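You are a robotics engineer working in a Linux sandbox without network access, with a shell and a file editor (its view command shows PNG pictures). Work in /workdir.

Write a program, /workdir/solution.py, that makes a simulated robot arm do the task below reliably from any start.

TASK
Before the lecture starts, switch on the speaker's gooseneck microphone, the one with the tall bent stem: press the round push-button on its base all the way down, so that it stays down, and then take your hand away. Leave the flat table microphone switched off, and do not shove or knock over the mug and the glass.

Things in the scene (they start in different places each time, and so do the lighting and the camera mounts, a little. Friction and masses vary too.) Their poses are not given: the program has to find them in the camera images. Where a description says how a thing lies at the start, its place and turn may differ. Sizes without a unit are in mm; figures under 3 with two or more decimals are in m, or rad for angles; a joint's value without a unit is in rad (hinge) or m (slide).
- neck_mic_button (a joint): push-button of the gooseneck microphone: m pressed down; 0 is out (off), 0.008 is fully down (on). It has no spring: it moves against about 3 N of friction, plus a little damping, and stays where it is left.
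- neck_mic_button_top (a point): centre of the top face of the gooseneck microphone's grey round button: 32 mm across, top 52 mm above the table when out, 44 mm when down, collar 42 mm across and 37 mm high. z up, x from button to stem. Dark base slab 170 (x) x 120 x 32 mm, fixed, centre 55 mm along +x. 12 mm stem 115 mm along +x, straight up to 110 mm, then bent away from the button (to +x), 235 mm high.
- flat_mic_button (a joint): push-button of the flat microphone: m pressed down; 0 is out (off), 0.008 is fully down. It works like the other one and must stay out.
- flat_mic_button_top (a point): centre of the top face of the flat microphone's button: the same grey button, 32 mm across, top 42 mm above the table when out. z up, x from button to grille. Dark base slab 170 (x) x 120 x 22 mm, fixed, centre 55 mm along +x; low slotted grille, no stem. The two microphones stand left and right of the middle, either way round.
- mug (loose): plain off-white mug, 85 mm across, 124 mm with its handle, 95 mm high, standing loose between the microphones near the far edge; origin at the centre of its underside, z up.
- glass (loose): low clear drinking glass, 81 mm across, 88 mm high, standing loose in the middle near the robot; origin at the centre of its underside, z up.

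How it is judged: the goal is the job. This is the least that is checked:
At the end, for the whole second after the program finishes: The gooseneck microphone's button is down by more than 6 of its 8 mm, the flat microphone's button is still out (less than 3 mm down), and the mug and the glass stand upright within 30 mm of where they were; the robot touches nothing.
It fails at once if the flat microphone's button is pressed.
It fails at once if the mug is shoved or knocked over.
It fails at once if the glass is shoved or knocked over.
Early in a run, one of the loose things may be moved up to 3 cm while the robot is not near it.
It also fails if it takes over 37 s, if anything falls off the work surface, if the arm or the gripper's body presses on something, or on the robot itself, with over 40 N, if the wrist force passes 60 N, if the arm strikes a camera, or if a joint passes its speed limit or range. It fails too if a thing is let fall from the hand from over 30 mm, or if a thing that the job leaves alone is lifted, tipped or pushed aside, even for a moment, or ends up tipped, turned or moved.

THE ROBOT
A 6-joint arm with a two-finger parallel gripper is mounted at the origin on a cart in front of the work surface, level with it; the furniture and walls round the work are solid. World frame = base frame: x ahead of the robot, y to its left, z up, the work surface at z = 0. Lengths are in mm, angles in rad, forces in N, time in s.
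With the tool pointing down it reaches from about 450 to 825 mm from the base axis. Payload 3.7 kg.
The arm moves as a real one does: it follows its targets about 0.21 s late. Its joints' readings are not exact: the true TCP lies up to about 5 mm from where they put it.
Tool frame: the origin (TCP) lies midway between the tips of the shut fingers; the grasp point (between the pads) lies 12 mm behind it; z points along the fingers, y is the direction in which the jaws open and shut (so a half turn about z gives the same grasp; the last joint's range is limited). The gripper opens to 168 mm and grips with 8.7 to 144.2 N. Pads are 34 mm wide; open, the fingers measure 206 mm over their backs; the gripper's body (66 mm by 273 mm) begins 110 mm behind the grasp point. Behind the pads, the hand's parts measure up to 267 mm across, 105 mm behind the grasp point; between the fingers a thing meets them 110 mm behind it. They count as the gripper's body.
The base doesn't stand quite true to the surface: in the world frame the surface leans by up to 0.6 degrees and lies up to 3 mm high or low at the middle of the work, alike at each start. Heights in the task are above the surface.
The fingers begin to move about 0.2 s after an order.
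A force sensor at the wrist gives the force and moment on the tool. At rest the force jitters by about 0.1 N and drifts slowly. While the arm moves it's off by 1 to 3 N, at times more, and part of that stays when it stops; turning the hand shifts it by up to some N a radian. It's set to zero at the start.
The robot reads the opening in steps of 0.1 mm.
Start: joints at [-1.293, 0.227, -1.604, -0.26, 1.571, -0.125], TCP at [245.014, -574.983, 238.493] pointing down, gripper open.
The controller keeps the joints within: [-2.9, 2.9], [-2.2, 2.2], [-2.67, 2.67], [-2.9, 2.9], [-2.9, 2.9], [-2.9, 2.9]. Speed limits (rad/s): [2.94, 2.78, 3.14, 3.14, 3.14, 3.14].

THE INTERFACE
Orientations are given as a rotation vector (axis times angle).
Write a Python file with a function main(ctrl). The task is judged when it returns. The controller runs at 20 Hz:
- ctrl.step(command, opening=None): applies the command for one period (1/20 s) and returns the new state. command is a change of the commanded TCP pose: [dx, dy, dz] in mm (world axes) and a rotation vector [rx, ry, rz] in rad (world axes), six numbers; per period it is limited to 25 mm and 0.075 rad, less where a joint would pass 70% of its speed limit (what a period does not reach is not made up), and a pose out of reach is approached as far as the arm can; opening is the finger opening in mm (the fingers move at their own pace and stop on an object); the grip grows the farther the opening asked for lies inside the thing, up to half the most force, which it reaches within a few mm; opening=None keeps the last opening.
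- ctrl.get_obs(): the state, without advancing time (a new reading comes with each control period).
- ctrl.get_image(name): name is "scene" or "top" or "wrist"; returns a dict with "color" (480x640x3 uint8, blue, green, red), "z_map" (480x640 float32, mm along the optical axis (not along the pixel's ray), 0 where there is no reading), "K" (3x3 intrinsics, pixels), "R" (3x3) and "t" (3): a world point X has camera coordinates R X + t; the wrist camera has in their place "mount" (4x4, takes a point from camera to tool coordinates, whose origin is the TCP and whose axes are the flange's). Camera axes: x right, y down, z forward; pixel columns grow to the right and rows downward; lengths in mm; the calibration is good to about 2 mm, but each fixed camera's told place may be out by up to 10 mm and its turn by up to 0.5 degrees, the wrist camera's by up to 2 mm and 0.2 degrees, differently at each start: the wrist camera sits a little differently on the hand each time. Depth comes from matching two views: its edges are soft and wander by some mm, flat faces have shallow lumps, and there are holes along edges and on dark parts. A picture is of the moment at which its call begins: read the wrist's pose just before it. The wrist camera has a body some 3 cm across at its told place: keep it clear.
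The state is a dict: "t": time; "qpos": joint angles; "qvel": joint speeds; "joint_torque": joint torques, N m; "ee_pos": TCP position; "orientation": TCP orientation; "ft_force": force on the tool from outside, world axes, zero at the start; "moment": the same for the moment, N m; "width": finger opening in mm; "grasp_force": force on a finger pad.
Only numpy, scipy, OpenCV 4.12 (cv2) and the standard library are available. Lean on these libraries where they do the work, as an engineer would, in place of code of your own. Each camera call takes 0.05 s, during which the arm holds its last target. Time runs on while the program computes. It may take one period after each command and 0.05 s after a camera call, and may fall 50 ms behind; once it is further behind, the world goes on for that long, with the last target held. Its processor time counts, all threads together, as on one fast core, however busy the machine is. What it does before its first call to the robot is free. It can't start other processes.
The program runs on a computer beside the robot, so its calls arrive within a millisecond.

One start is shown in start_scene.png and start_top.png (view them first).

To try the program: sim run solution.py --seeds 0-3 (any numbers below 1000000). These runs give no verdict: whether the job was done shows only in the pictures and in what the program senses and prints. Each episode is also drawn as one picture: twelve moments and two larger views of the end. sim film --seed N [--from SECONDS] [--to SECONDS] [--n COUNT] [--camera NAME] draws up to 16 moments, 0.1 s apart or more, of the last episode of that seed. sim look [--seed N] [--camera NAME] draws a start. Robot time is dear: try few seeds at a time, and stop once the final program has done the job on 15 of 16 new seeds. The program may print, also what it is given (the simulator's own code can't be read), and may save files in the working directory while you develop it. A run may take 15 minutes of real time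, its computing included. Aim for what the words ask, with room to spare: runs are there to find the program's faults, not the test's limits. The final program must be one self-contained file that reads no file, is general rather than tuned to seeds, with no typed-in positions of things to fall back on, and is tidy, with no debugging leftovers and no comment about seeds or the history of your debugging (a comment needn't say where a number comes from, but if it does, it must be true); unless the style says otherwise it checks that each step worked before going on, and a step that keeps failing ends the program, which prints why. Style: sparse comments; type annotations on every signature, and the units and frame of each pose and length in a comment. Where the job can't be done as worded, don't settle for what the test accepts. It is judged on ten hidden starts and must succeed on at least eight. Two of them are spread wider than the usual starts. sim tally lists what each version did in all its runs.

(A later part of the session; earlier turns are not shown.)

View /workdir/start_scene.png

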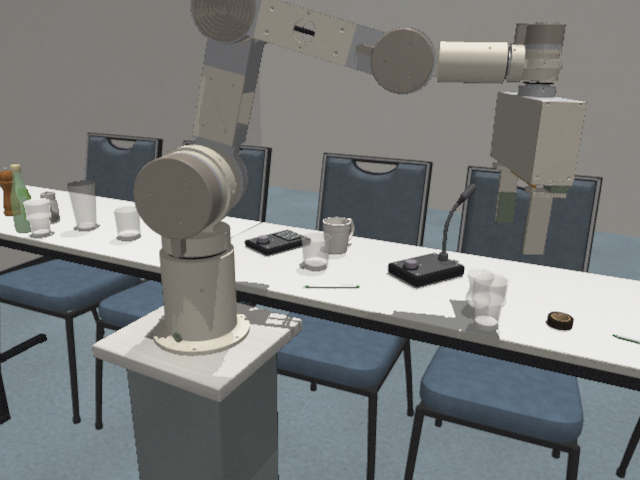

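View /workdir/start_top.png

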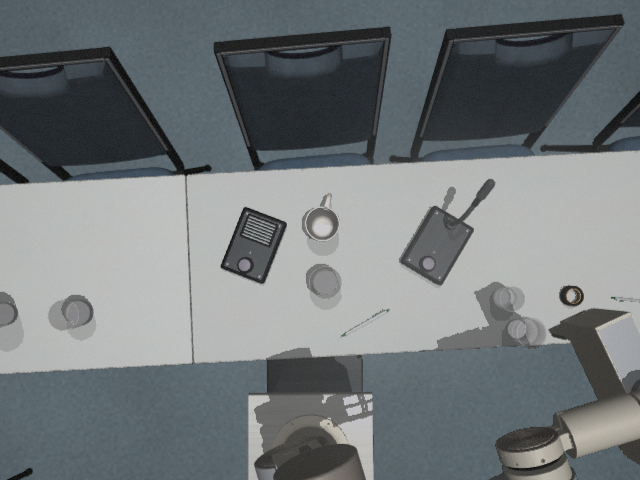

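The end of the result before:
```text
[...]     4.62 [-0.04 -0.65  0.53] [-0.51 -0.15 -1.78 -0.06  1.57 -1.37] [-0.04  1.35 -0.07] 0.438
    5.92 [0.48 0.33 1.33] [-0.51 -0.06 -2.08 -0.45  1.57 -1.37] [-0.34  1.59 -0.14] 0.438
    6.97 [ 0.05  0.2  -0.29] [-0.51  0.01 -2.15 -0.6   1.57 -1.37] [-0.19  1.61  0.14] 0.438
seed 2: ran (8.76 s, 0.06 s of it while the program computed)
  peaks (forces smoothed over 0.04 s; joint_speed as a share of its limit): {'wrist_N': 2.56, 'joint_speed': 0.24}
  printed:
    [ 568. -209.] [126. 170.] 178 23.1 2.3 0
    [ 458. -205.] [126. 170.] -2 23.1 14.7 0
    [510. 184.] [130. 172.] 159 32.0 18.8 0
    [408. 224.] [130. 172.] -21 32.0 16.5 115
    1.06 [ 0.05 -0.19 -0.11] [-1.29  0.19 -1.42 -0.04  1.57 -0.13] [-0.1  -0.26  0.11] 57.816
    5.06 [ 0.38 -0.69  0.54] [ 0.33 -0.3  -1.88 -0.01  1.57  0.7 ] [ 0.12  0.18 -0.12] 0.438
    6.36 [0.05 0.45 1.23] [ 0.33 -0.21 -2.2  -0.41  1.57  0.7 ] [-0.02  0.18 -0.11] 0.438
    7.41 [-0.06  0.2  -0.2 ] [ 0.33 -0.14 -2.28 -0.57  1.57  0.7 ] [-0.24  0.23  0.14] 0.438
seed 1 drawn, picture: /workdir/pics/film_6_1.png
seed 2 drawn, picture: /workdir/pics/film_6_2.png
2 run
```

```bash
cd /workdir; cat > v2.py <<'E'
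import pickle,glob,cv2,numpy as np,solution as s
from scipy.spatial.transform import Rotation as R
rows=[]
for f in sorted(glob.glob('data/p*.pkl')):
    b,y,log,shots=pickle.load(open(f,'rb'));a=[];c=[]
    for o,im in [shots[i] for i in (0,1,3)]:
        M=im['mount'];P=(s.pixel_rays(im)*im['z_map'][...,None])@M[:3,:3].T+M[:3,3]
        P=P@R.from_rotvec(o['orientation']).as_matrix().T+o['ee_pos']
        h=cv2.applyColorMap(np.clip((P[...,2]+10)*3.5,0,255).astype('u1'),cv2.COLORMAP_TURBO);h[im['z_map']==0]=0
        a.append(im['color']);c.append(h)
    rows+=[np.hstack(a),np.hstack(c)]
cv2.imwrite('m.png',np.vstack(rows))
from scipy.optimize import least_squares
Q=[];X=[]
for f in sorted(glob.glob('data/p*.pkl')):
    for c,r in pickle.load(open(f,'rb'))[2]: Q.append(r['qpos']);X.append(r['ee_pos'])
Q=np.array(Q);X=np.array(X)
def fk(p,q2,q3):
    return np.c_[p[0]-p[1]*np.sin(q2)-p[2]*np.sin(q2-q3)*-1, p[3]+p[1]*np.cos(q2)+p[2]*np.cos(q2-q3)]
for sg in(1,-1):
  def fk(p,q2,q3): return np.c_[p[0]+p[1]*np.sin(q2)+p[2]*np.sin(q2-q3), p[3]+p[1]*np.cos(q2)+p[2]*np.cos(q2-q3)]
r=least_squares(lambda p:(fk(p,Q[:,1],Q[:,2])-np.c_[np.hypot(X[:,0],X[:,1]),X[:,2]]).ravel(),[100,300,300,0]);print(r.x,np.abs(r.fun).max())
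for z in(40,110,190,310):
  for rr in (380,420,450,750,825):
    q=least_squares(lambda q:(fk(r.x,q[:1],q[1:])-[rr,z]).ravel(),[0,-2]);print(z,rr,q.x.round(2),round(q.cost,1))
E
python3 v2.py
```

View /workdir/m.png

```text
[234.43704921 330.27872601 327.33109756   0.87690433] 1.7806090221137083
40 380 [-0.01 -2.68] 0.0
40 420 [ 0.1  -2.56] 0.0
40 450 [ 0.17 -2.46] 0.0
40 750 [ 0.83 -1.33] 0.0
40 825 [ 1.06 -0.9 ] 0.0
110 380 [-0.35 -2.58] 0.0
110 420 [-0.19 -2.47] 0.0
110 450 [-0.08 -2.39] 0.0
110 750 [ 0.72 -1.28] 0.0
110 825 [ 0.97 -0.84] 0.0
190 380 [-0.53 -2.4 ] 0.0
190 420 [-0.37 -2.31] 0.0
190 450 [-0.26 -2.24] 0.0
190 750 [ 0.64 -1.17] 0.0
190 825 [ 0.92 -0.68] 0.0
310 380 [-0.58 -2.05] 0.0
310 420 [-0.44 -1.98] 0.0
310 450 [-0.35 -1.92] 0.0
310 750 [ 0.62 -0.83] 0.0
310 825 [ 1.09 -0.  ] 40.2
```

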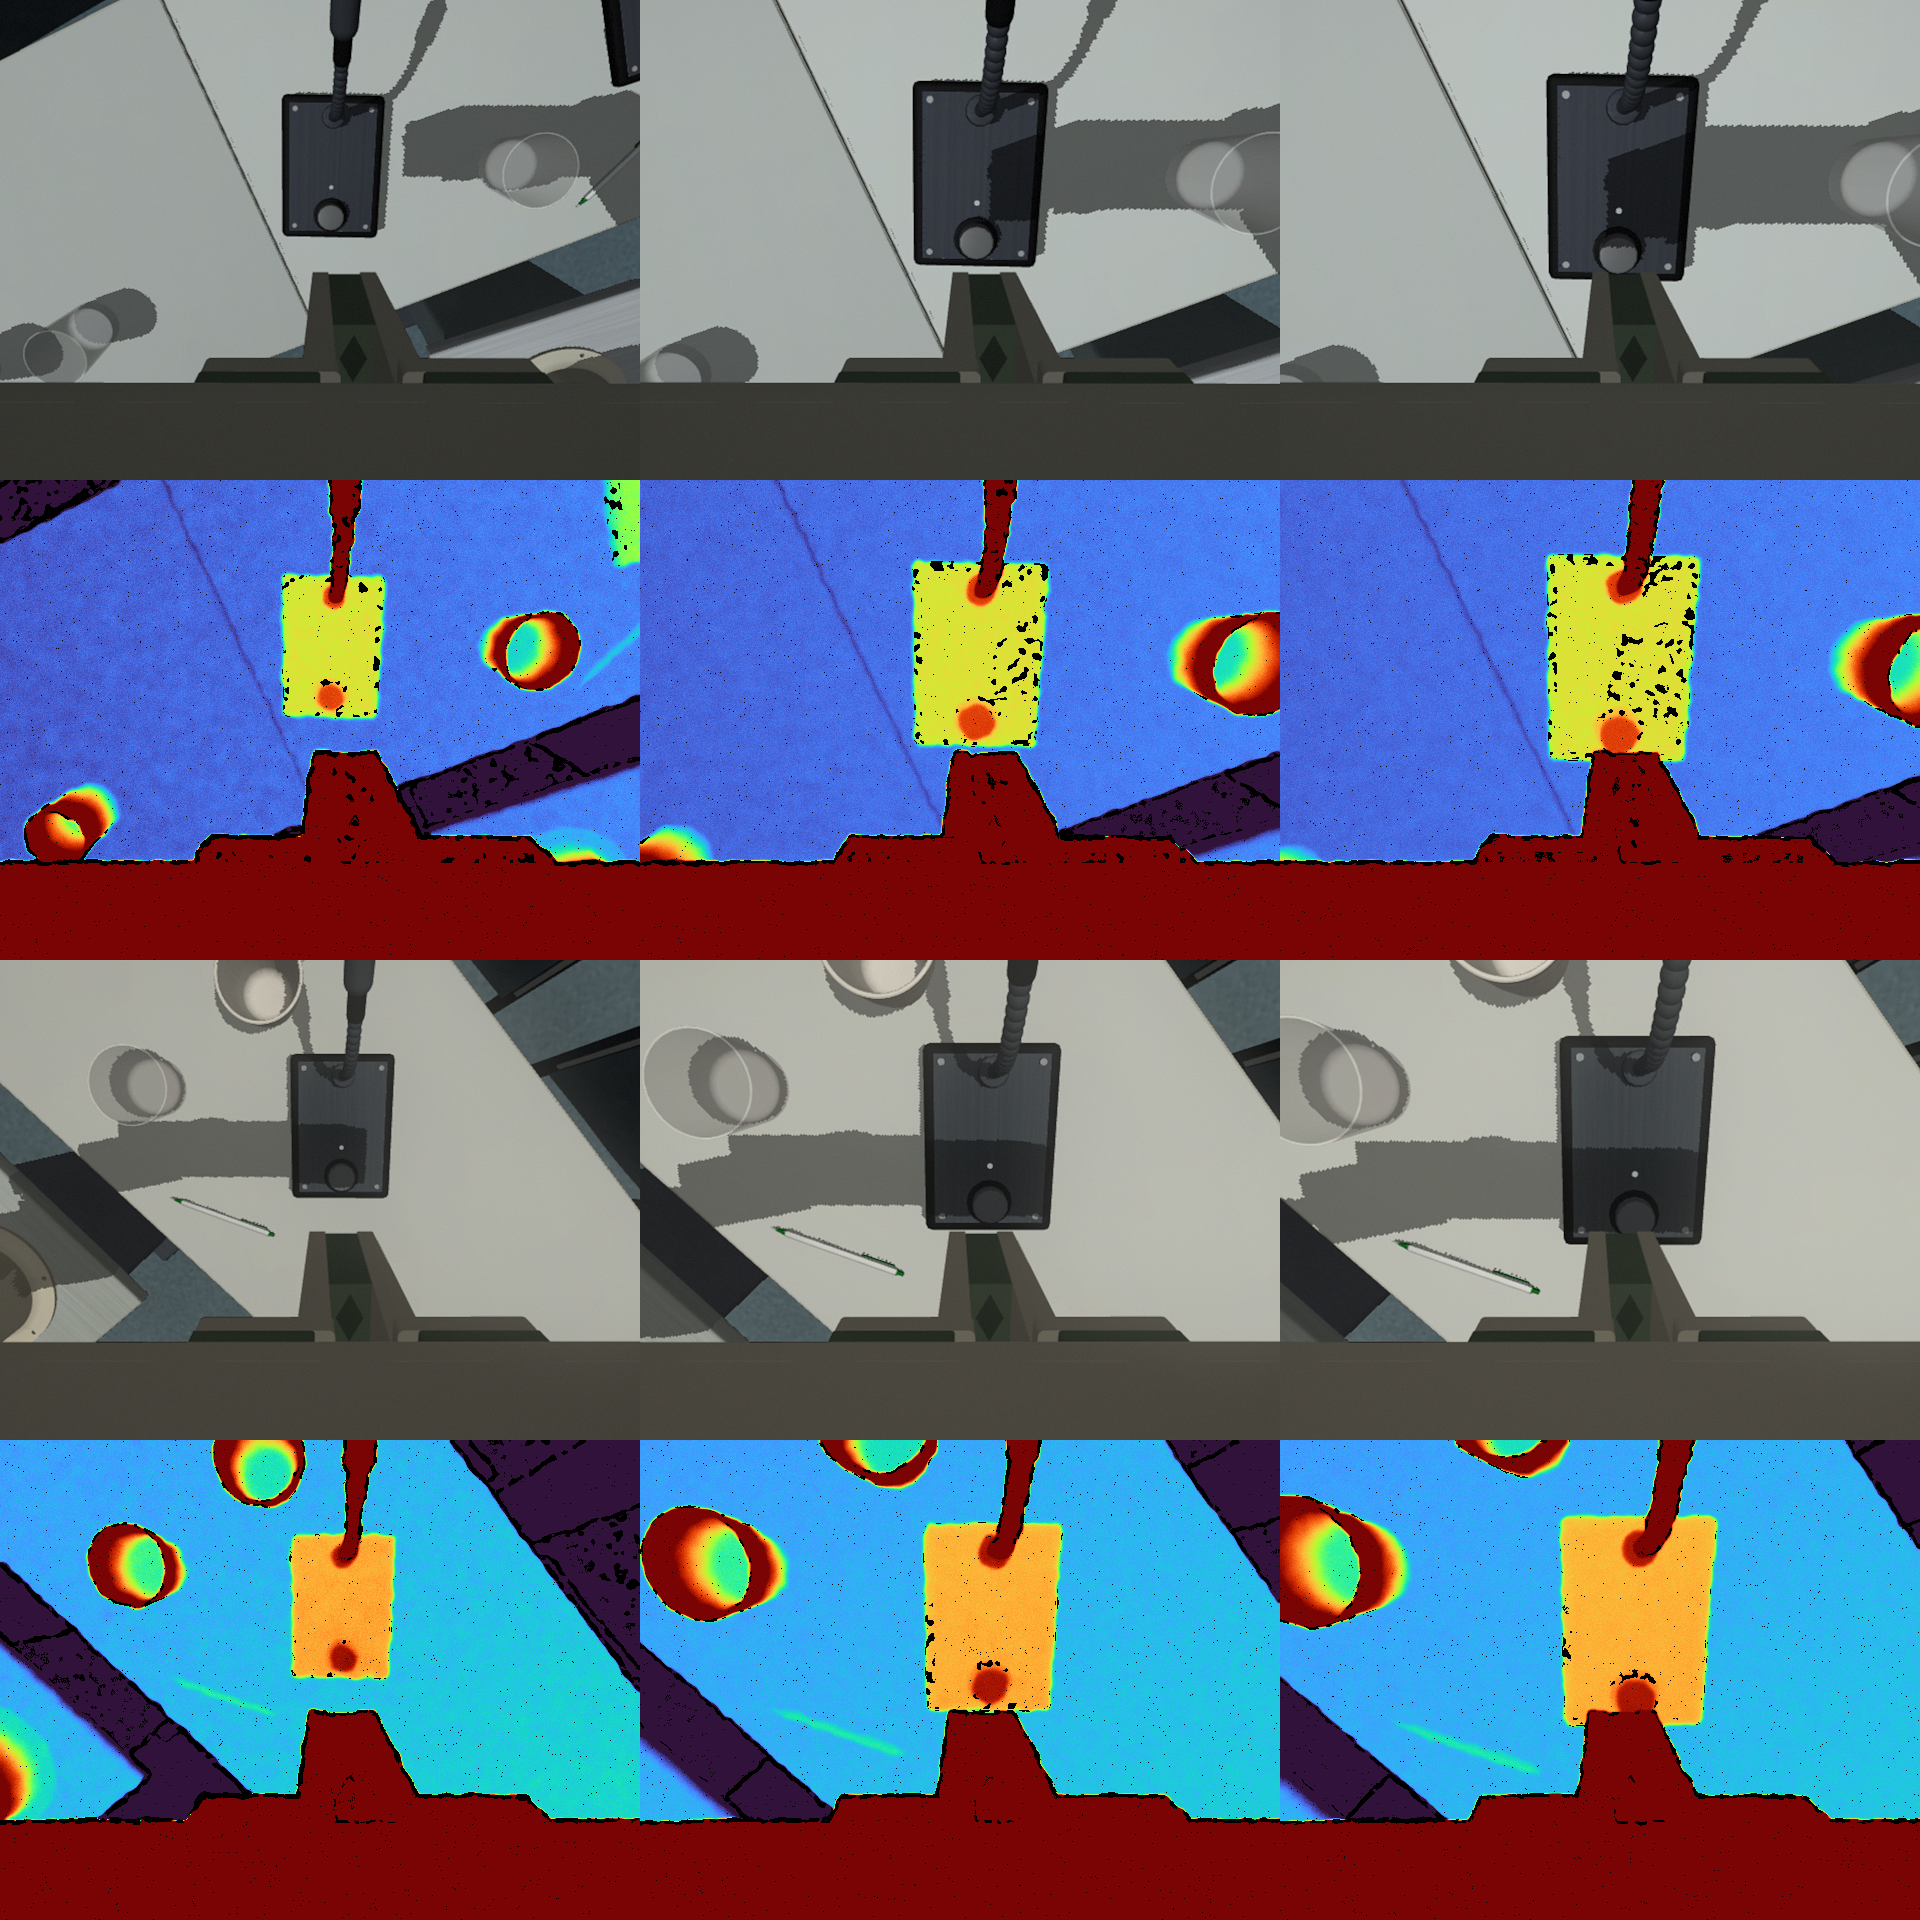

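```bash
cd /workdir; cat > solution.py <<'E'
"""Switch on the gooseneck microphone by pressing its button with the shut fingertips.

Lengths are in mm, angles in rad, forces in N. Poses are in the world (base) frame
unless a comment says otherwise.
"""
from dataclasses import dataclass
from typing import Any

import cv2
import numpy as np
from numpy.typing import ArrayLike
from scipy.spatial.transform import Rotation

PERIOD = 0.05  # s
LAST_PRESS_START = 24.0  # s; a later press might not end within the time allowed
TRIES = 3
UP = np.array([0.0, 0.0, 1.0])  # world

# mm, microphone frame: origin at the button, x towards the stem, z up
SLAB_SIZE = (170.0, 120.0)
SLAB_CENTRE_X = 55.0
STEM_X = 115.0
BUTTON_RADIUS = 16.0
BUTTON_OVER_TABLE = 52.0  # when out
BUTTON_OVER_SLAB = 20.0  # when out
STROKE = 8.0

# TCP heights, mm along world z above the top of the unpressed button
TRAVEL_HEIGHT = 260.0  # clears the stem
LOOK_HEIGHT = 150.0  # the fingers don't hide the button from the wrist camera
HOVER_HEIGHT = 16.0
LOWEST_HEIGHT = -24.0

PRESS_SPEED = 4.0  # mm/s
STOP_FORCE = 12.0  # N, well over the button's friction
BUMP_FORCE = 15.0  # N, during free moves


class StepFailed(Exception):
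    pass


@dataclass
class Microphone:
    button: np.ndarray  # centre of the button's top face when out, mm, world
    yaw: float  # direction from button to stem, rad about world z
    pressed: float = 0.0  # how far the button is down, mm along world -z

    def local(self, points: np.ndarray) -> np.ndarray:
        """Points (mm, world) in the microphone frame (mm)."""
        return (points - self.button) @ Rotation.from_euler("z", self.yaw).as_matrix()


def wrap(angle: float) -> float:
    return float((angle + np.pi) % (2 * np.pi) - np.pi)


def camera_points(image: dict) -> np.ndarray:
    """Each pixel's point, mm, camera frame."""
    rows, cols = np.indices(image["z_map"].shape)
    rays = np.dstack([cols, rows, np.ones_like(rows)]) @ np.linalg.inv(image["K"]).T
    return rays * image["z_map"][..., None]


def fit_plane(points: np.ndarray) -> np.ndarray:
    """Dominant near-level plane z = a x + b y + c of the points (mm, world), as (a, b, c)."""
    if len(points) < 200:
        raise StepFailed("too few depth readings to fit a surface")
    design = np.c_[points[:, :2], np.ones(len(points))]
    plane = np.array([0.0, 0.0, np.median(points[:, 2])])
    for band in (12.0, 8.0, 5.0, 3.0):  # mm off the plane
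        near = np.abs(points[:, 2] - design @ plane) < band
        plane = np.linalg.lstsq(design[near], points[near, 2], rcond=None)[0]
    return plane


def plane_z(plane: np.ndarray, points: np.ndarray) -> np.ndarray:
    """z of the plane under the points, mm, world."""
    return points[..., :2] @ plane[:2] + plane[2]


def solid_blobs(mask: np.ndarray, thinnest: int) -> list[np.ndarray]:
    """Masks of the blobs, with holes filled and parts under `thinnest` pixels wide cut off."""
    solid = cv2.morphologyEx(mask.astype(np.uint8), cv2.MORPH_CLOSE, np.ones((3, 3), np.uint8))
    outlines = cv2.findContours(solid, cv2.RETR_EXTERNAL, cv2.CHAIN_APPROX_SIMPLE)[0]
    cv2.drawContours(solid, outlines, -1, 1, cv2.FILLED)
    disc = cv2.getStructuringElement(cv2.MORPH_ELLIPSE, (thinnest, thinnest))
    count, labels = cv2.connectedComponents(cv2.morphologyEx(solid, cv2.MORPH_OPEN, disc))
    return [labels == label for label in range(1, count)]


def stem_readings(mic: Microphone, points: np.ndarray) -> int:
    """How many of the points (mm, world) lie where this microphone's upper stem would be."""
    x, y, z = mic.local(points).T  # mm, microphone frame
    return np.count_nonzero((x > STEM_X - 25) & (x < STEM_X + 110) & (np.abs(y) < 35) & (z > 70) & (z < 210))


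def find_microphone(image: dict) -> Microphone:
    """Find the dark slab with a tall stem at one end in the top camera's image."""
    points = (camera_points(image) - image["t"]) @ image["R"]  # mm, world
    valid = image["z_map"] > 0
    level = valid & (np.abs(points[..., 2]) < 45)
    table = fit_plane(points[level][::7])
    height = points[..., 2] - plane_z(table, points)  # mm above the table
    grey = cv2.cvtColor(image["color"], cv2.COLOR_BGR2GRAY)
    low_and_dark = valid & (height > 10) & (height < 65) & (grey < 0.7 * np.median(grey[level]))
    tall = points[valid & (height > 100)]  # mm, world

    candidates = []
    for blob in solid_blobs(low_and_dark, 13):
        # mm, world xy
        centre, size, degrees = cv2.minAreaRect(points[blob & low_and_dark, :2].astype(np.float32))
        if np.abs(np.sort(size)[::-1] - SLAB_SIZE).max() > 30:
            continue
        axis = np.radians(degrees + (90 if size[0] < size[1] else 0))
        for yaw in (axis, axis + np.pi):
            xy = centre - SLAB_CENTRE_X * np.array([np.cos(yaw), np.sin(yaw)])  # mm, world
            mic = Microphone(np.append(xy, plane_z(table, xy) + BUTTON_OVER_TABLE), wrap(yaw))
            cap = height[blob & valid][np.linalg.norm(points[blob & valid, :2] - xy, axis=1) < BUTTON_RADIUS]
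            if len(cap) and np.median(cap) > np.median(height[blob & valid]) + 5:
                candidates.append(mic)
    best = max(candidates, key=lambda mic: stem_readings(mic, tall), default=None)
    if best is None or stem_readings(best, tall) < 10:
        raise StepFailed("no microphone with a tall stem in the top view")
    return best


def measure_button(image: dict, state: dict, guess: Microphone) -> Microphone:
    """Refine the guess from a wrist image, and measure how far the button is down."""
    in_tool = camera_points(image) @ image["mount"][:3, :3].T + image["mount"][:3, 3]  # mm, tool frame
    points = in_tool @ Rotation.from_rotvec(state["orientation"]).as_matrix().T + state["ee_pos"]  # mm, world
    valid = image["z_map"] > 0
    if stem_readings(guess, points[valid]) < 50:
        raise StepFailed("the wrist camera sees no stem on this microphone")

    x, y, z = np.moveaxis(guess.local(points), -1, 0)  # mm, microphone frame
    slab = fit_plane(points[valid & (x > -10) & (x < 85) & (np.abs(y) < 42) & (np.abs(z + BUTTON_OVER_SLAB) < 25)])
    height = points[..., 2] - plane_z(slab, points)  # mm above the slab
    raised = valid & (np.hypot(x, y) < 55) & (height > 8) & (height < 28)
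    blobs = solid_blobs(raised, 7)
    if not blobs:
        raise StepFailed("the wrist camera sees no button")
    cap = max(blobs, key=np.count_nonzero) & raised
    face = cap & (np.abs(height - np.median(height[cap])) < 4)
    centre, radius = cv2.minEnclosingCircle(points[face, :2].astype(np.float32))  # mm, world xy
    middle = cap & (np.linalg.norm(points[..., :2] - centre, axis=-1) < 0.65 * BUTTON_RADIUS)
    if abs(radius - BUTTON_RADIUS) > 7 or np.count_nonzero(middle) < 30:
        raise StepFailed(f"what the wrist camera sees, {2 * radius:.0f} mm across, is not the button")
    top = np.append(centre, plane_z(slab, np.array(centre)) + BUTTON_OVER_SLAB)  # mm, world
    return Microphone(top, guess.yaw, BUTTON_OVER_SLAB - float(np.median(height[middle])))


class Arm:
    def __init__(self, ctrl: Any) -> None:
        self.ctrl = ctrl
        self.state = ctrl.get_obs()

    @property
    def position(self) -> np.ndarray:
        """TCP, mm, world."""
        return np.array(self.state["ee_pos"])

    @property
    def force(self) -> np.ndarray:
        """Force on the tool, N, world axes."""
        return np.array(self.state["ft_force"])

    def step(self, shift: ArrayLike = (0, 0, 0), turn: ArrayLike = (0, 0, 0)) -> None:
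        """One period with the fingers shut; shift in mm, turn in rad, world axes."""
        self.state = self.ctrl.step(np.r_[shift, turn], 0.0)

    def wait(self, seconds: float) -> None:
        for _ in range(round(seconds / PERIOD)):
            self.step()

    def turn_to(self, yaw: float | None) -> np.ndarray:
        """Rotation vector (rad, world) that points the tool down with its x at the yaw, if given."""
        if yaw is None:
            return np.zeros(3)
        goal = Rotation.from_euler("xz", [np.pi, yaw])
        return (goal * Rotation.from_rotvec(self.state["orientation"]).inv()).as_rotvec()

    def glide(self, goal: np.ndarray, yaw: float | None, speed: float) -> None:
        """From rest to rest, swinging round the base to the TCP goal (mm, world) at up to speed mm/s."""
        start, turn, rest_force = self.position, self.turn_to(yaw), self.force
        seconds = max(0.3, 1.5 * np.linalg.norm(goal - start) / speed, 1.5 * np.linalg.norm(turn))
        phase = np.linspace(0, 1, int(seconds / PERIOD) + 2)
        share = phase**2 * (3 - 2 * phase)
        # radius (mm), bearing (rad) and z (mm) about the base axis
        first, last = (np.array([np.hypot(p[0], p[1]), np.arctan2(p[1], p[0]), p[2]]) for p in (start, goal))
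        radius, bearing, z = (first + np.outer(share, last - first)).T
        path = np.c_[radius * np.cos(bearing), radius * np.sin(bearing), z]  # mm, world
        for shift, part in zip(np.diff(path, axis=0), np.diff(share)):
            self.step(shift, part * turn)
            if np.linalg.norm(self.force - rest_force) > BUMP_FORCE:
                raise StepFailed("the hand bumped into something")
        self.wait(0.5)

    def move(self, goal: np.ndarray, yaw: float | None = None, speed: float = 250.0, tolerance: float = 3.0) -> None:
        """Move the TCP to within tolerance (mm) of the goal (mm, world)."""
        for _ in range(TRIES):
            self.glide(goal, yaw, speed)
            if np.linalg.norm(goal - self.position) < tolerance and np.linalg.norm(self.turn_to(yaw)) < 0.03:
                return
        raise StepFailed(f"the hand can't reach {np.round(goal)} mm")

    def rise(self, distance: float) -> None:
        """Back straight off by the distance (mm along world z), whatever the force."""
        for _ in range(8):
            self.step(UP * distance / 8)
        self.wait(0.5)


def locate(arm: Arm) -> Microphone:
    for _ in range(TRIES):
        try:
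            return find_microphone(arm.ctrl.get_image("top"))
        except StepFailed as error:
            reason = error
            arm.wait(0.3)
    raise reason


def inspect(arm: Arm, guess: Microphone) -> Microphone:
    """Look at the button from above, from a little higher each time that this fails."""
    for attempt in range(TRIES):
        arm.move(guess.button + UP * (LOOK_HEIGHT + 30 * attempt), guess.yaw)
        state = arm.ctrl.get_obs()
        try:
            return measure_button(arm.ctrl.get_image("wrist"), state, guess)
        except StepFailed as error:
            reason = error
    raise reason


def press(arm: Arm, mic: Microphone) -> bool:
    """Push down on the button and back off; tells whether a hard stop was felt."""
    arm.move(mic.button + UP * HOVER_HEIGHT, mic.yaw, speed=150.0)
    rest_force = arm.force
    stride = PRESS_SPEED * PERIOD  # mm along world -z
    stopped = False
    for _ in range(round((HOVER_HEIGHT - LOWEST_HEIGHT) / stride)):
        arm.step(-UP * stride)
        stopped = np.linalg.norm(arm.force - rest_force) > STOP_FORCE
        if stopped:
            break
    if stopped:
        print(f"hard stop felt {mic.button[2] - arm.position[2]:.1f} mm under the button's seen top")
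        arm.wait(0.3)
    arm.rise(25.0)
    return bool(stopped)


def switch_on(arm: Arm) -> None:
    mic = locate(arm)
    above = mic.button + UP * TRAVEL_HEIGHT  # mm, world
    arm.move(np.append(arm.position[:2], above[2]), tolerance=10.0)
    arm.move(above, mic.yaw, speed=350.0, tolerance=25.0)
    if arm.state["width"] > 3:
        raise StepFailed("the fingers did not shut")
    mic = inspect(arm, mic)
    print(f"button at {np.round(mic.button)} mm, seen {mic.pressed:.1f} mm down")

    for _ in range(TRIES):
        stopped = press(arm, mic)
        mic = inspect(arm, mic)
        print(f"after pressing, the button is seen {mic.pressed:.1f} mm down")
        if stopped and mic.pressed > STROKE - 1.5:
            return
        if arm.state["t"] > LAST_PRESS_START:
            break
    raise StepFailed("the button was not both felt and seen to be fully down")


def main(ctrl: Any) -> None:
    arm = Arm(ctrl)
    try:
        switch_on(arm)
        print("done: the gooseneck microphone is on and the hand is clear")
    except StepFailed as error:
        arm.rise(30.0)
        print(f"failed: {error}")
E
cat > t.py <<'E'
import pickle,glob,time,solution as s
for f in sorted(glob.glob('data/g*.pkl')):
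    d=pickle.load(open(f,'rb'));t=time.time();print(s.find_microphone(d['top']),time.time()-t)
for f in sorted(glob.glob('data/p*.pkl')):
    b,y,log,shots=pickle.load(open(f,'rb'));print(b)
    for o,im in shots: print(o['ee_pos'][2].round(),s.measure_button(im,o,s.Microphone(b,y)))
E
python3 t.py
cat > mk.sh <<'X'
cp solution.py probe.py; cat >> probe.py <<'E'

_main=main
def main(ctrl):
    import pickle,time
    log=[];shots=[]
    class C:
        get_obs=staticmethod(ctrl.get_obs)
        def step(self,c,o):
            r=ctrl.step(c,o);log.append((c,r));return r
        def get_image(self,n):
            o=ctrl.get_obs();im=ctrl.get_image(n);shots.append((n,o,im));return im
    _main(C())
    f=f'/workdir/data/r{time.time_ns()}.pkl';print(f)
    pickle.dump((log,shots),open(f,'wb'))
E
X
sh mk.sh
```

```text
Microphone(button=array([ 552.44102177, -296.99469846,   63.45166998]), yaw=-0.10343011936178925, pressed=0.0) 0.12444877624511719
Microphone(button=array([407.49508456, 223.84108607,  53.73006736]), yaw=-0.36711156310329685, pressed=0.0) 0.058322906494140625
Microphone(button=array([ 477.04795665, -179.36025364,   50.20283966]), yaw=0.8577077806830617, pressed=0.0) 0.05399727821350098
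Microphone(button=array([543.27032135, 232.87949532,  34.29848595]), yaw=0.06897874761479184, pressed=0.0) 0.06003975868225098
[407.59194735 223.80383936  53.80771149]
312.0 Microphone(button=array([401.32202148, 222.62895203,  52.98175646]), yaw=np.float64(-0.36711156310329685), pressed=1.57457435661901)
193.0 Microphone(button=array([401.6741333 , 222.59251404,  53.3004566 ]), yaw=np.float64(-0.36711156310329685), pressed=1.4364151200526436)
193.0 Microphone(button=array([401.59292603, 223.00862122,  53.29744273]), yaw=np.float64(-0.36711156310329685), pressed=1.5535094056800887)
152.0 Microphone(button=array([401.5055542 , 222.17294312,  53.35132453]), yaw=np.float64(-0.36711156310329685), pressed=1.3742992667185305)
[ 477.04795665 -179.36025364   50.26926243]
309.0 Microphone(button=array([ 487.23352051, -194.82472229,   61.87437343]), yaw=np.float64(0.8577077806830617), pressed=1.6790477273607323)
190.0 Microphone(button=array([ 486.40103149, -193.81904602,   60.67895967]), yaw=np.float64(0.8577077806830617), pressed=1.6147497604698131)
189.0 Microphone(button=array([ 486.25942993, -193.59294128,   60.67849041]), yaw=np.float64(0.8577077806830617), pressed=1.6010749559515318)
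148.0 Microphone(button=array([ 486.14135742, -193.26646423,   60.32931911]), yaw=np.float64(0.8577077806830617), pressed=1.4325458852861601)
```

```bash
cd /workdir; sim run probe.py --seeds 1-2; cat > f.py <<'E'
import pickle,glob,numpy as np,sys
np.set_printoptions(precision=2,suppress=True)
for f in sorted(glob.glob('data/r*.pkl'))[-2:]:
    log,shots=pickle.load(open(f,'rb'))
    i=[k for k,(c,r) in enumerate(log) if abs(c[2]+0.2)<1e-9]
    for k in list(range(i[0],i[-1]-6,6))+list(range(i[-1]-6,i[-1]+16)):
        r=log[k][1];print(round(r['t'],2),r['ee_pos'],r['ft_force'],round(r['grasp_force'],1))
    print()
E
python3 f.py
```

```text
seed 1: ran (18.2 s)
  peaks (forces smoothed over 0.04 s; joint_speed as a share of its limit): {'wrist_N': 32.98, 'joint_speed': 0.25}
  printed:
    button at [ 487. -195.   61.] mm, seen 1.6 mm down
    hard stop felt 11.0 mm under the button's seen top
    after pressing, the button is seen 9.4 mm down
    done: the gooseneck microphone is on and the hand is clear
    /workdir/data/r1799217991917947012.pkl
seed 2: ran (17.91 s, 0.26 s of it while the program computed)
  peaks (forces smoothed over 0.04 s; joint_speed as a share of its limit): {'wrist_N': 38.91, 'joint_speed': 0.3}
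  printed:
    button at [402. 222.  53.] mm, seen 1.7 mm down
    hard stop felt 6.6 mm under the button's seen top
    after pressing, the button is seen 9.2 mm down
    done: the gooseneck microphone is on and the hand is clear
    /workdir/data/r1799217991931913478.pkl
seed 1 drawn, picture: /workdir/pics/film_8_1.png
seed 2 drawn, picture: /workdir/pics/film_8_2.png
2 run
7.65 [ 486.49 -194.49   76.28] [-0.16  1.31  0.01] 0.0
7.95 [ 486.28 -194.44   75.12] [0.14 1.41 0.19] 0.0
8.25 [ 486.22 -194.41   73.84] [-0.2   1.49  0.08] 0.0
8.55 [ 486.23 -194.42   72.66] [-0.14  1.6   0.17] 0.0
8.85 [ 486.23 -194.42   71.45] [-0.09  1.42  0.12] 0.0
9.15 [ 486.22 -194.42   70.25] [-0.03  1.46  0.21] 0.0
9.45 [ 486.22 -194.42   69.05] [-0.21  1.54  0.11] 0.0
9.75 [ 486.22 -194.42   67.85] [-0.07  1.54  0.36] 0.0
10.05 [ 486.22 -194.42   66.65] [0.02 1.56 0.26] 0.0
10.35 [ 486.22 -194.42   65.45] [-0.05  1.31  0.16] 0.0
10.65 [ 486.23 -194.42   64.26] [0.06 1.46 0.04] 0.0
10.95 [ 486.22 -194.42   63.05] [0.13 1.62 0.21] 0.0
11.25 [ 486.22 -194.41   61.85] [0.09 1.48 0.12] 0.0
11.55 [ 486.23 -194.42   60.66] [0.06 1.37 0.19] 0.0
11.85 [ 486.22 -194.41   59.45] [-0.15  1.29  0.18] 0.0
12.15 [ 486.22 -194.41   58.25] [-0.03  1.39 -0.08] 0.0
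12.45 [ 486.25 -194.44   57.13] [-1.81  2.59  3.19] 1.4
12.75 [ 486.25 -194.45   55.89] [-1.84  2.35  3.23] 1.4
13.05 [ 486.25 -194.46   54.69] [-1.55  2.28  3.16] 1.4
13.35 [ 486.25 -194.46   53.49] [-1.1   1.9   2.99] 1.4
13.65 [ 486.25 -194.47   52.3 ] [-0.81  1.66  2.92] 1.4
13.95 [ 486.25 -194.48   51.1 ] [-0.96  1.34  2.85] 1.4
14.0 [ 486.25 -194.48   50.9 ] [-0.78  1.17  2.89] 1.4
14.05 [ 486.25 -194.48   50.7 ] [-0.69  1.18  3.  ] 1.4
14.1 [ 486.25 -194.49   50.5 ] [-0.78  1.36  2.96] 1.4
14.15 [ 486.25 -194.49   50.3 ] [-0.42  1.14  2.95] 1.4
14.2 [ 486.24 -194.48   50.1 ] [-0.46  1.12  3.08] 1.4
14.25 [ 486.28 -194.5    49.94] [-3.07  2.53  7.39] 3.5
14.3 [ 486.31 -194.52   49.82] [-6.37  4.49 12.19] 6.1
14.35 [ 486.34 -194.54   49.72] [-9.4   6.23 16.58] 8.2
14.4 [ 486.36 -194.56   49.63] [-12.16   7.98  20.8 ] 10.3
14.45 [ 486.38 -194.57   49.57] [-14.57   9.21  23.91] 11.9
14.5 [ 486.39 -194.58   49.54] [-15.7   10.09  25.58] 12.8
14.55 [ 486.39 -194.58   49.52] [-16.27  10.42  26.53] 13.2
14.6 [ 486.4  -194.58   49.51] [-16.52  10.59  26.9 ] 13.4
14.65 [ 486.39 -194.58   49.51] [-16.7   10.54  27.25] 13.5
14.7 [ 486.4  -194.58   49.51] [-16.1   10.46  26.65] 13.3
14.75 [ 486.23 -194.49   49.7 ] [-0.59  1.36 12.21] 6.6
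14.8 [ 485.6  -194.13   50.15] [ 0.5   1.09 -0.51] 0.0
14.85 [ 484.51 -193.5    50.96] [-0.49  1.91 -0.83] 0.0
14.9 [ 484.24 -193.34   53.16] [-0.39  1.34 -1.09] 0.0
14.95 [ 484.68 -193.59   56.51] [-0.63  1.04 -0.92] 0.0
15.0 [ 485.34 -193.98   60.35] [0.43 0.87 0.63] 0.0
15.05 [ 485.88 -194.3    64.18] [0.04 1.57 0.29] 0.0

8.38 [401.55 222.25  68.73] [-0.12  0.19 -0.07] 0.0
8.68 [401.38 222.05  67.62] [0.17 0.23 0.11] 0.0
8.97 [401.35 221.96  66.34] [0.23 0.02 0.02] 0.0
9.28 [401.35 221.96  65.15] [ 0.22  0.01 -0.14] 0.0
9.57 [401.35 221.96  63.95] [ 0.02 -0.14 -0.01] 0.0
9.88 [401.33 222.01  62.75] [-0.09  0.14 -0.03] 0.0
10.18 [401.33 222.02  61.55] [ 0.1   0.21 -0.04] 0.0
10.47 [401.33 222.02  60.35] [-0.02  0.05 -0.21] 0.0
10.78 [401.33 222.02  59.15] [0.19 0.23 0.01] 0.0
11.07 [401.33 222.02  57.95] [0.17 0.04 0.13] 0.0
11.38 [401.33 222.02  56.75] [-0.   -0.1   0.07] 0.0
11.68 [401.33 222.02  55.55] [-0.15  0.   -0.03] 0.0
11.97 [401.33 222.02  54.35] [0.29 0.18 0.26] 0.0
12.28 [401.36 222.03  53.2 ] [-1.48 -0.92  2.98] 1.4
12.57 [401.36 222.03  51.98] [-1.12 -0.83  2.86] 1.4
12.88 [401.36 222.02  50.78] [-1.18 -0.81  3.09] 1.4
13.18 [401.36 222.02  49.58] [-0.88 -1.16  2.96] 1.4
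13.47 [401.36 222.02  48.37] [-0.59 -1.24  2.91] 1.4
13.62 [401.36 222.01  47.77] [-0.6  -1.39  3.07] 1.4
13.68 [401.36 222.01  47.57] [-0.41 -1.27  2.94] 1.4
13.72 [401.36 222.01  47.37] [-0.54 -1.29  2.79] 1.4
13.78 [401.36 222.01  47.17] [-0.28 -1.17  2.97] 1.4
13.82 [401.35 222.01  46.97] [-0.36 -1.55  2.84] 1.4
13.88 [401.37 222.02  46.79] [-1.83 -1.92  5.81] 2.9
13.93 [401.42 222.03  46.65] [-6.62 -3.75 13.09] 6.5
13.97 [401.45 222.04  46.54] [-10.83  -5.47  18.97] 9.5
14.03 [401.48 222.05  46.44] [-14.29  -6.8   23.96] 12.0
14.07 [401.5  222.06  46.37] [-16.75  -7.85  27.95] 13.9
14.12 [401.52 222.06  46.33] [-18.46  -8.56  30.09] 15.1
14.18 [401.52 222.06  46.3 ] [-19.39  -8.79  31.44] 15.7
14.22 [401.53 222.07  46.29] [-19.8   -9.05  31.93] 15.9
14.28 [401.53 222.07  46.29] [-19.99  -9.09  32.14] 16.1
14.32 [401.52 222.06  46.3 ] [-18.82  -8.5   30.99] 15.6
14.38 [401.34 222.    46.54] [ 0.85 -1.22 13.3 ] 7.0
14.43 [400.52 221.76  46.99] [ 0.81 -0.04 -0.33] 0.0
14.47 [399.36 221.4   47.92] [-0.63 -0.17 -1.38] 0.0
14.53 [399.17 221.33  50.27] [-1.07 -0.19 -1.6 ] 0.0
14.57 [399.73 221.52  53.67] [-0.66  0.53 -0.34] 0.0
14.62 [400.49 221.8   57.5 ] [-0.17  0.47  0.29] 0.0
14.68 [401.11 222.01  61.28] [0.36 0.67 0.48] 0.0
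```

```bash
cd /workdir; cat > ed.py <<'E'
s=open('solution.py').read()
def rep(a,b):
    global s
    assert s.count(a)==1,a
    s=s.replace(a,b)
rep("LAST_PRESS_START = 24.0  # s; a later press might not end within the time allowed\n",
    "LAST_PRESS_START = 25.0  # s\nLAST_PRESS_END = 32.0  # s; leaves time to withdraw and look\n")
rep("BUTTON_OVER_SLAB = 20.0  # when out\n","")
rep("above the top of the unpressed button","above the button's top")
rep("""PRESS_SPEED = 4.0  # mm/s
STOP_FORCE = 12.0  # N, well over the button's friction
""","""APPROACH_SPEED = 4.0  # mm/s
PRESS_SPEED = 2.0  # mm/s; the arm lags, so it overruns the stiff end stop
TOUCH_FORCE = 1.5  # N, under the button's friction
STOP_FORCE = 9.0  # N, well over the button's friction
""")
rep("top face when out, mm, world","top face, mm, world")
rep("    pressed: float = 0.0  # how far the button is down, mm along world -z","    proud: float = np.nan  # button's top above the slab's face, mm along world z; from the wrist camera")
rep("    tall = points[valid & (height > 100)]  # mm, world\n","    tall = np.dstack([points[..., :2], height])[valid & (height > 100)]  # mm, world with the table at z = 0\n")
rep("np.append(xy, plane_z(table, xy) + BUTTON_OVER_TABLE)","np.append(xy, BUTTON_OVER_TABLE)")
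rep("and measure how far the button is down.","and measure how far the button stands out.")
rep("(np.abs(z + BUTTON_OVER_SLAB) < 25)])","(z > -50) & (z < 20)])")
rep("(height > 8) & (height < 28)","(height > 7) & (height < 28)")
rep("""    top = np.append(centre, plane_z(slab, np.array(centre)) + BUTTON_OVER_SLAB)  # mm, world
    return Microphone(top, guess.yaw, BUTTON_OVER_SLAB - float(np.median(height[middle])))
""","""    top = np.append(centre, np.median(points[middle, 2]))  # mm, world
    return Microphone(top, guess.yaw, float(np.median(height[middle])))
""")
a=s.index("    def turn_to");b=s.index("    def glide")
s=s[:a]+'''    def turn_to(self, goal: np.ndarray, yaw: float | None) -> np.ndarray:
        """Turn (rad, world axes) that points the tool down at the goal (mm, world) with its x at the yaw.

        It goes the way round that keeps the last joint in range; without a yaw there is no turn.
        """
        if yaw is None:
            return np.zeros(3)
        now = Rotation.from_rotvec(self.state["orientation"])
        here, there = bearing(self.position), bearing(goal)
        spin = UP * (there - here + wrap(yaw - there) - wrap(bearing(now.apply([1, 0, 0])) - here))
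        tilt = Rotation.from_euler("xz", [np.pi, yaw]) * (Rotation.from_rotvec(spin) * now).inv()
        return spin + tilt.as_rotvec()

'''+s[b:]
rep("self.turn_to(yaw), self.force","self.turn_to(goal, yaw), self.force")
rep("""            if np.linalg.norm(goal - self.position) < tolerance and np.linalg.norm(self.turn_to(yaw)) < 0.03:
""","""            if np.linalg.norm(goal - self.position) < tolerance and np.linalg.norm(self.turn_to(goal, yaw)) < 0.03:
""")
rep("np.arctan2(p[1], p[0]), p[2]]","bearing(p), p[2]]")
rep("radius, bearing, z = (","radius, angle, z = (")
rep("np.cos(bearing), radius * np.sin(bearing)","np.cos(angle), radius * np.sin(angle)")
rep("def camera_points",'''def bearing(vector: np.ndarray) -> float:
    """Direction of a world vector, rad about world z."""
    return float(np.arctan2(vector[1], vector[0]))


def camera_points''')
a=s.index("    rest_force = arm.force\n    stride");b=s.index("def switch_on")
s=s[:a]+'''    rest_force = arm.force
    lowest = mic.button[2] + LOWEST_HEIGHT  # mm, world z
    touched_at = None  # mm, world z
    stopped = False
    while not stopped and arm.position[2] > lowest and arm.state["t"] < LAST_PRESS_END:
        arm.step(-UP * PERIOD * (APPROACH_SPEED if touched_at is None else PRESS_SPEED))
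        force = arm.force - rest_force
        if touched_at is None and force[2] > TOUCH_FORCE:
            touched_at = arm.position[2]
        stopped = bool(force[2] > STOP_FORCE)
        if np.linalg.norm(force[:2]) > BUMP_FORCE:
            break
    if stopped:
        print(f"hard stop felt {touched_at - arm.position[2]:.1f} mm after the first touch")
    arm.rise(25.0)
    return stopped


'''+s[b:]
rep("BUMP_FORCE = 15.0  # N, during free moves","BUMP_FORCE = 15.0  # N, where no contact is meant")
rep("""    print(f"button at {np.round(mic.button)} mm, seen {mic.pressed:.1f} mm down")
""","""    proud_when_out = mic.proud  # mm above the slab
    print(f"button at {np.round(mic.button)} mm, {mic.proud:.1f} mm above its slab")
""")
rep("""        print(f"after pressing, the button is seen {mic.pressed:.1f} mm down")
        if stopped and mic.pressed > STROKE - 1.5:
""","""        down = proud_when_out - mic.proud  # mm along world -z
        print(f"with the hand away, the button is seen {down:.1f} mm down")
        if stopped and down > STROKE - 1.5:
""")
open('solution.py','w').write(s)
E
python3 ed.py && python3 t.py && sh mk.sh && sim run probe.py --seeds 3-6
```

```text
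Microphone(button=array([ 552.44102177, -296.99469846,   52.        ]), yaw=-0.10343011936178925, proud=nan) 0.20134806632995605
Microphone(button=array([407.49508456, 223.84108607,  52.        ]), yaw=-0.36711156310329685, proud=nan) 0.08837771415710449
Microphone(button=array([ 477.04795665, -179.36025364,   52.        ]), yaw=0.8577077806830617, proud=nan) 0.06482887268066406
Microphone(button=array([543.27032135, 232.87949532,  52.        ]), yaw=0.06897874761479184, proud=nan) 0.06725788116455078
[407.59194735 223.80383936  53.80771149]
312.0 Microphone(button=array([401.32202148, 222.62895203,  51.41009443]), yaw=np.float64(-0.36711156310329685), proud=18.42542564338099)
193.0 Microphone(button=array([401.6741333 , 222.59251404,  51.85421297]), yaw=np.float64(-0.36711156310329685), proud=18.563584879947356)
193.0 Microphone(button=array([401.59292603, 223.00862122,  51.75564141]), yaw=np.float64(-0.36711156310329685), proud=18.44649059431991)
152.0 Microphone(button=array([401.5055542 , 222.17294312,  51.98208768]), yaw=np.float64(-0.36711156310329685), proud=18.62570073328147)
[ 477.04795665 -179.36025364   50.26926243]
309.0 Microphone(button=array([ 487.23352051, -194.82472229,   60.24223766]), yaw=np.float64(0.8577077806830617), proud=18.320952272639268)
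190.0 Microphone(button=array([ 486.40103149, -193.81904602,   59.05397303]), yaw=np.float64(0.8577077806830617), proud=18.385250239530187)
189.0 Microphone(button=array([ 486.25942993, -193.59294128,   59.0874977 ]), yaw=np.float64(0.8577077806830617), proud=18.398925044048468)
148.0 Microphone(button=array([ 486.14135742, -193.26646423,   58.87675928]), yaw=np.float64(0.8577077806830617), proud=18.56745411471384)
seed 3: ran (17.6 s, 0.15 s of it while the program computed)
  peaks (forces smoothed over 0.04 s; joint_speed as a share of its limit): {'wrist_N': 12.87, 'joint_speed': 0.2}
  printed:
    button at [ 553. -291.   58.] mm, 18.0 mm above its slab
    hard stop felt 7.5 mm after the first touch
    with the hand away, the button is seen 7.5 mm down
    done: the gooseneck microphone is on and the hand is clear
    /workdir/data/r1799218063590808548.pkl
seed 4: ran (19.04 s, 0.19 s of it while the program computed)
  peaks (forces smoothed over 0.04 s; joint_speed as a share of its limit): {'wrist_N': 12.63, 'joint_speed': 0.22}
  printed:
    button at [551. 227.  53.] mm, 18.1 mm above its slab
    hard stop felt 7.2 mm after the first touch
    with the hand away, the button is seen 6.7 mm down
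    done: the gooseneck microphone is on and the hand is clear
    /workdir/data/r1799218065682453354.pkl
seed 5: ran (17.27 s, 0.12 s of it while the program computed)
  peaks (forces smoothed over 0.04 s; joint_speed as a share of its limit): {'wrist_N': 14.63, 'joint_speed': 0.26}
  printed:
    button at [ 479. -160.   54.] mm, 18.6 mm above its slab
    hard stop felt 7.7 mm after the first touch
    with the hand away, the button is seen 7.4 mm down
    done: the gooseneck microphone is on and the hand is clear
    /workdir/data/r1799218064446568599.pkl
seed 6: ran (20.13 s, 0.28 s of it while the program computed)
  peaks (forces smoothed over 0.04 s; joint_speed as a share of its limit): {'wrist_N': 14.95, 'joint_speed': 0.24}
  printed:
    button at [520. 188.  57.] mm, 18.9 mm above its slab
    hard stop felt 8.0 mm after the first touch
    with the hand away, the button is seen 7.9 mm down
    done: the gooseneck microphone is on and the hand is clear
    /workdir/data/r1799218065642682224.pkl
seed 3 drawn, picture: /workdir/pics/film_12_3.png
seed 4 drawn, picture: /workdir/pics/film_12_4.png
seed 5 drawn, picture: /workdir/pics/film_12_5.png
seed 6 drawn, picture: /workdir/pics/film_12_6.png
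4 run
```

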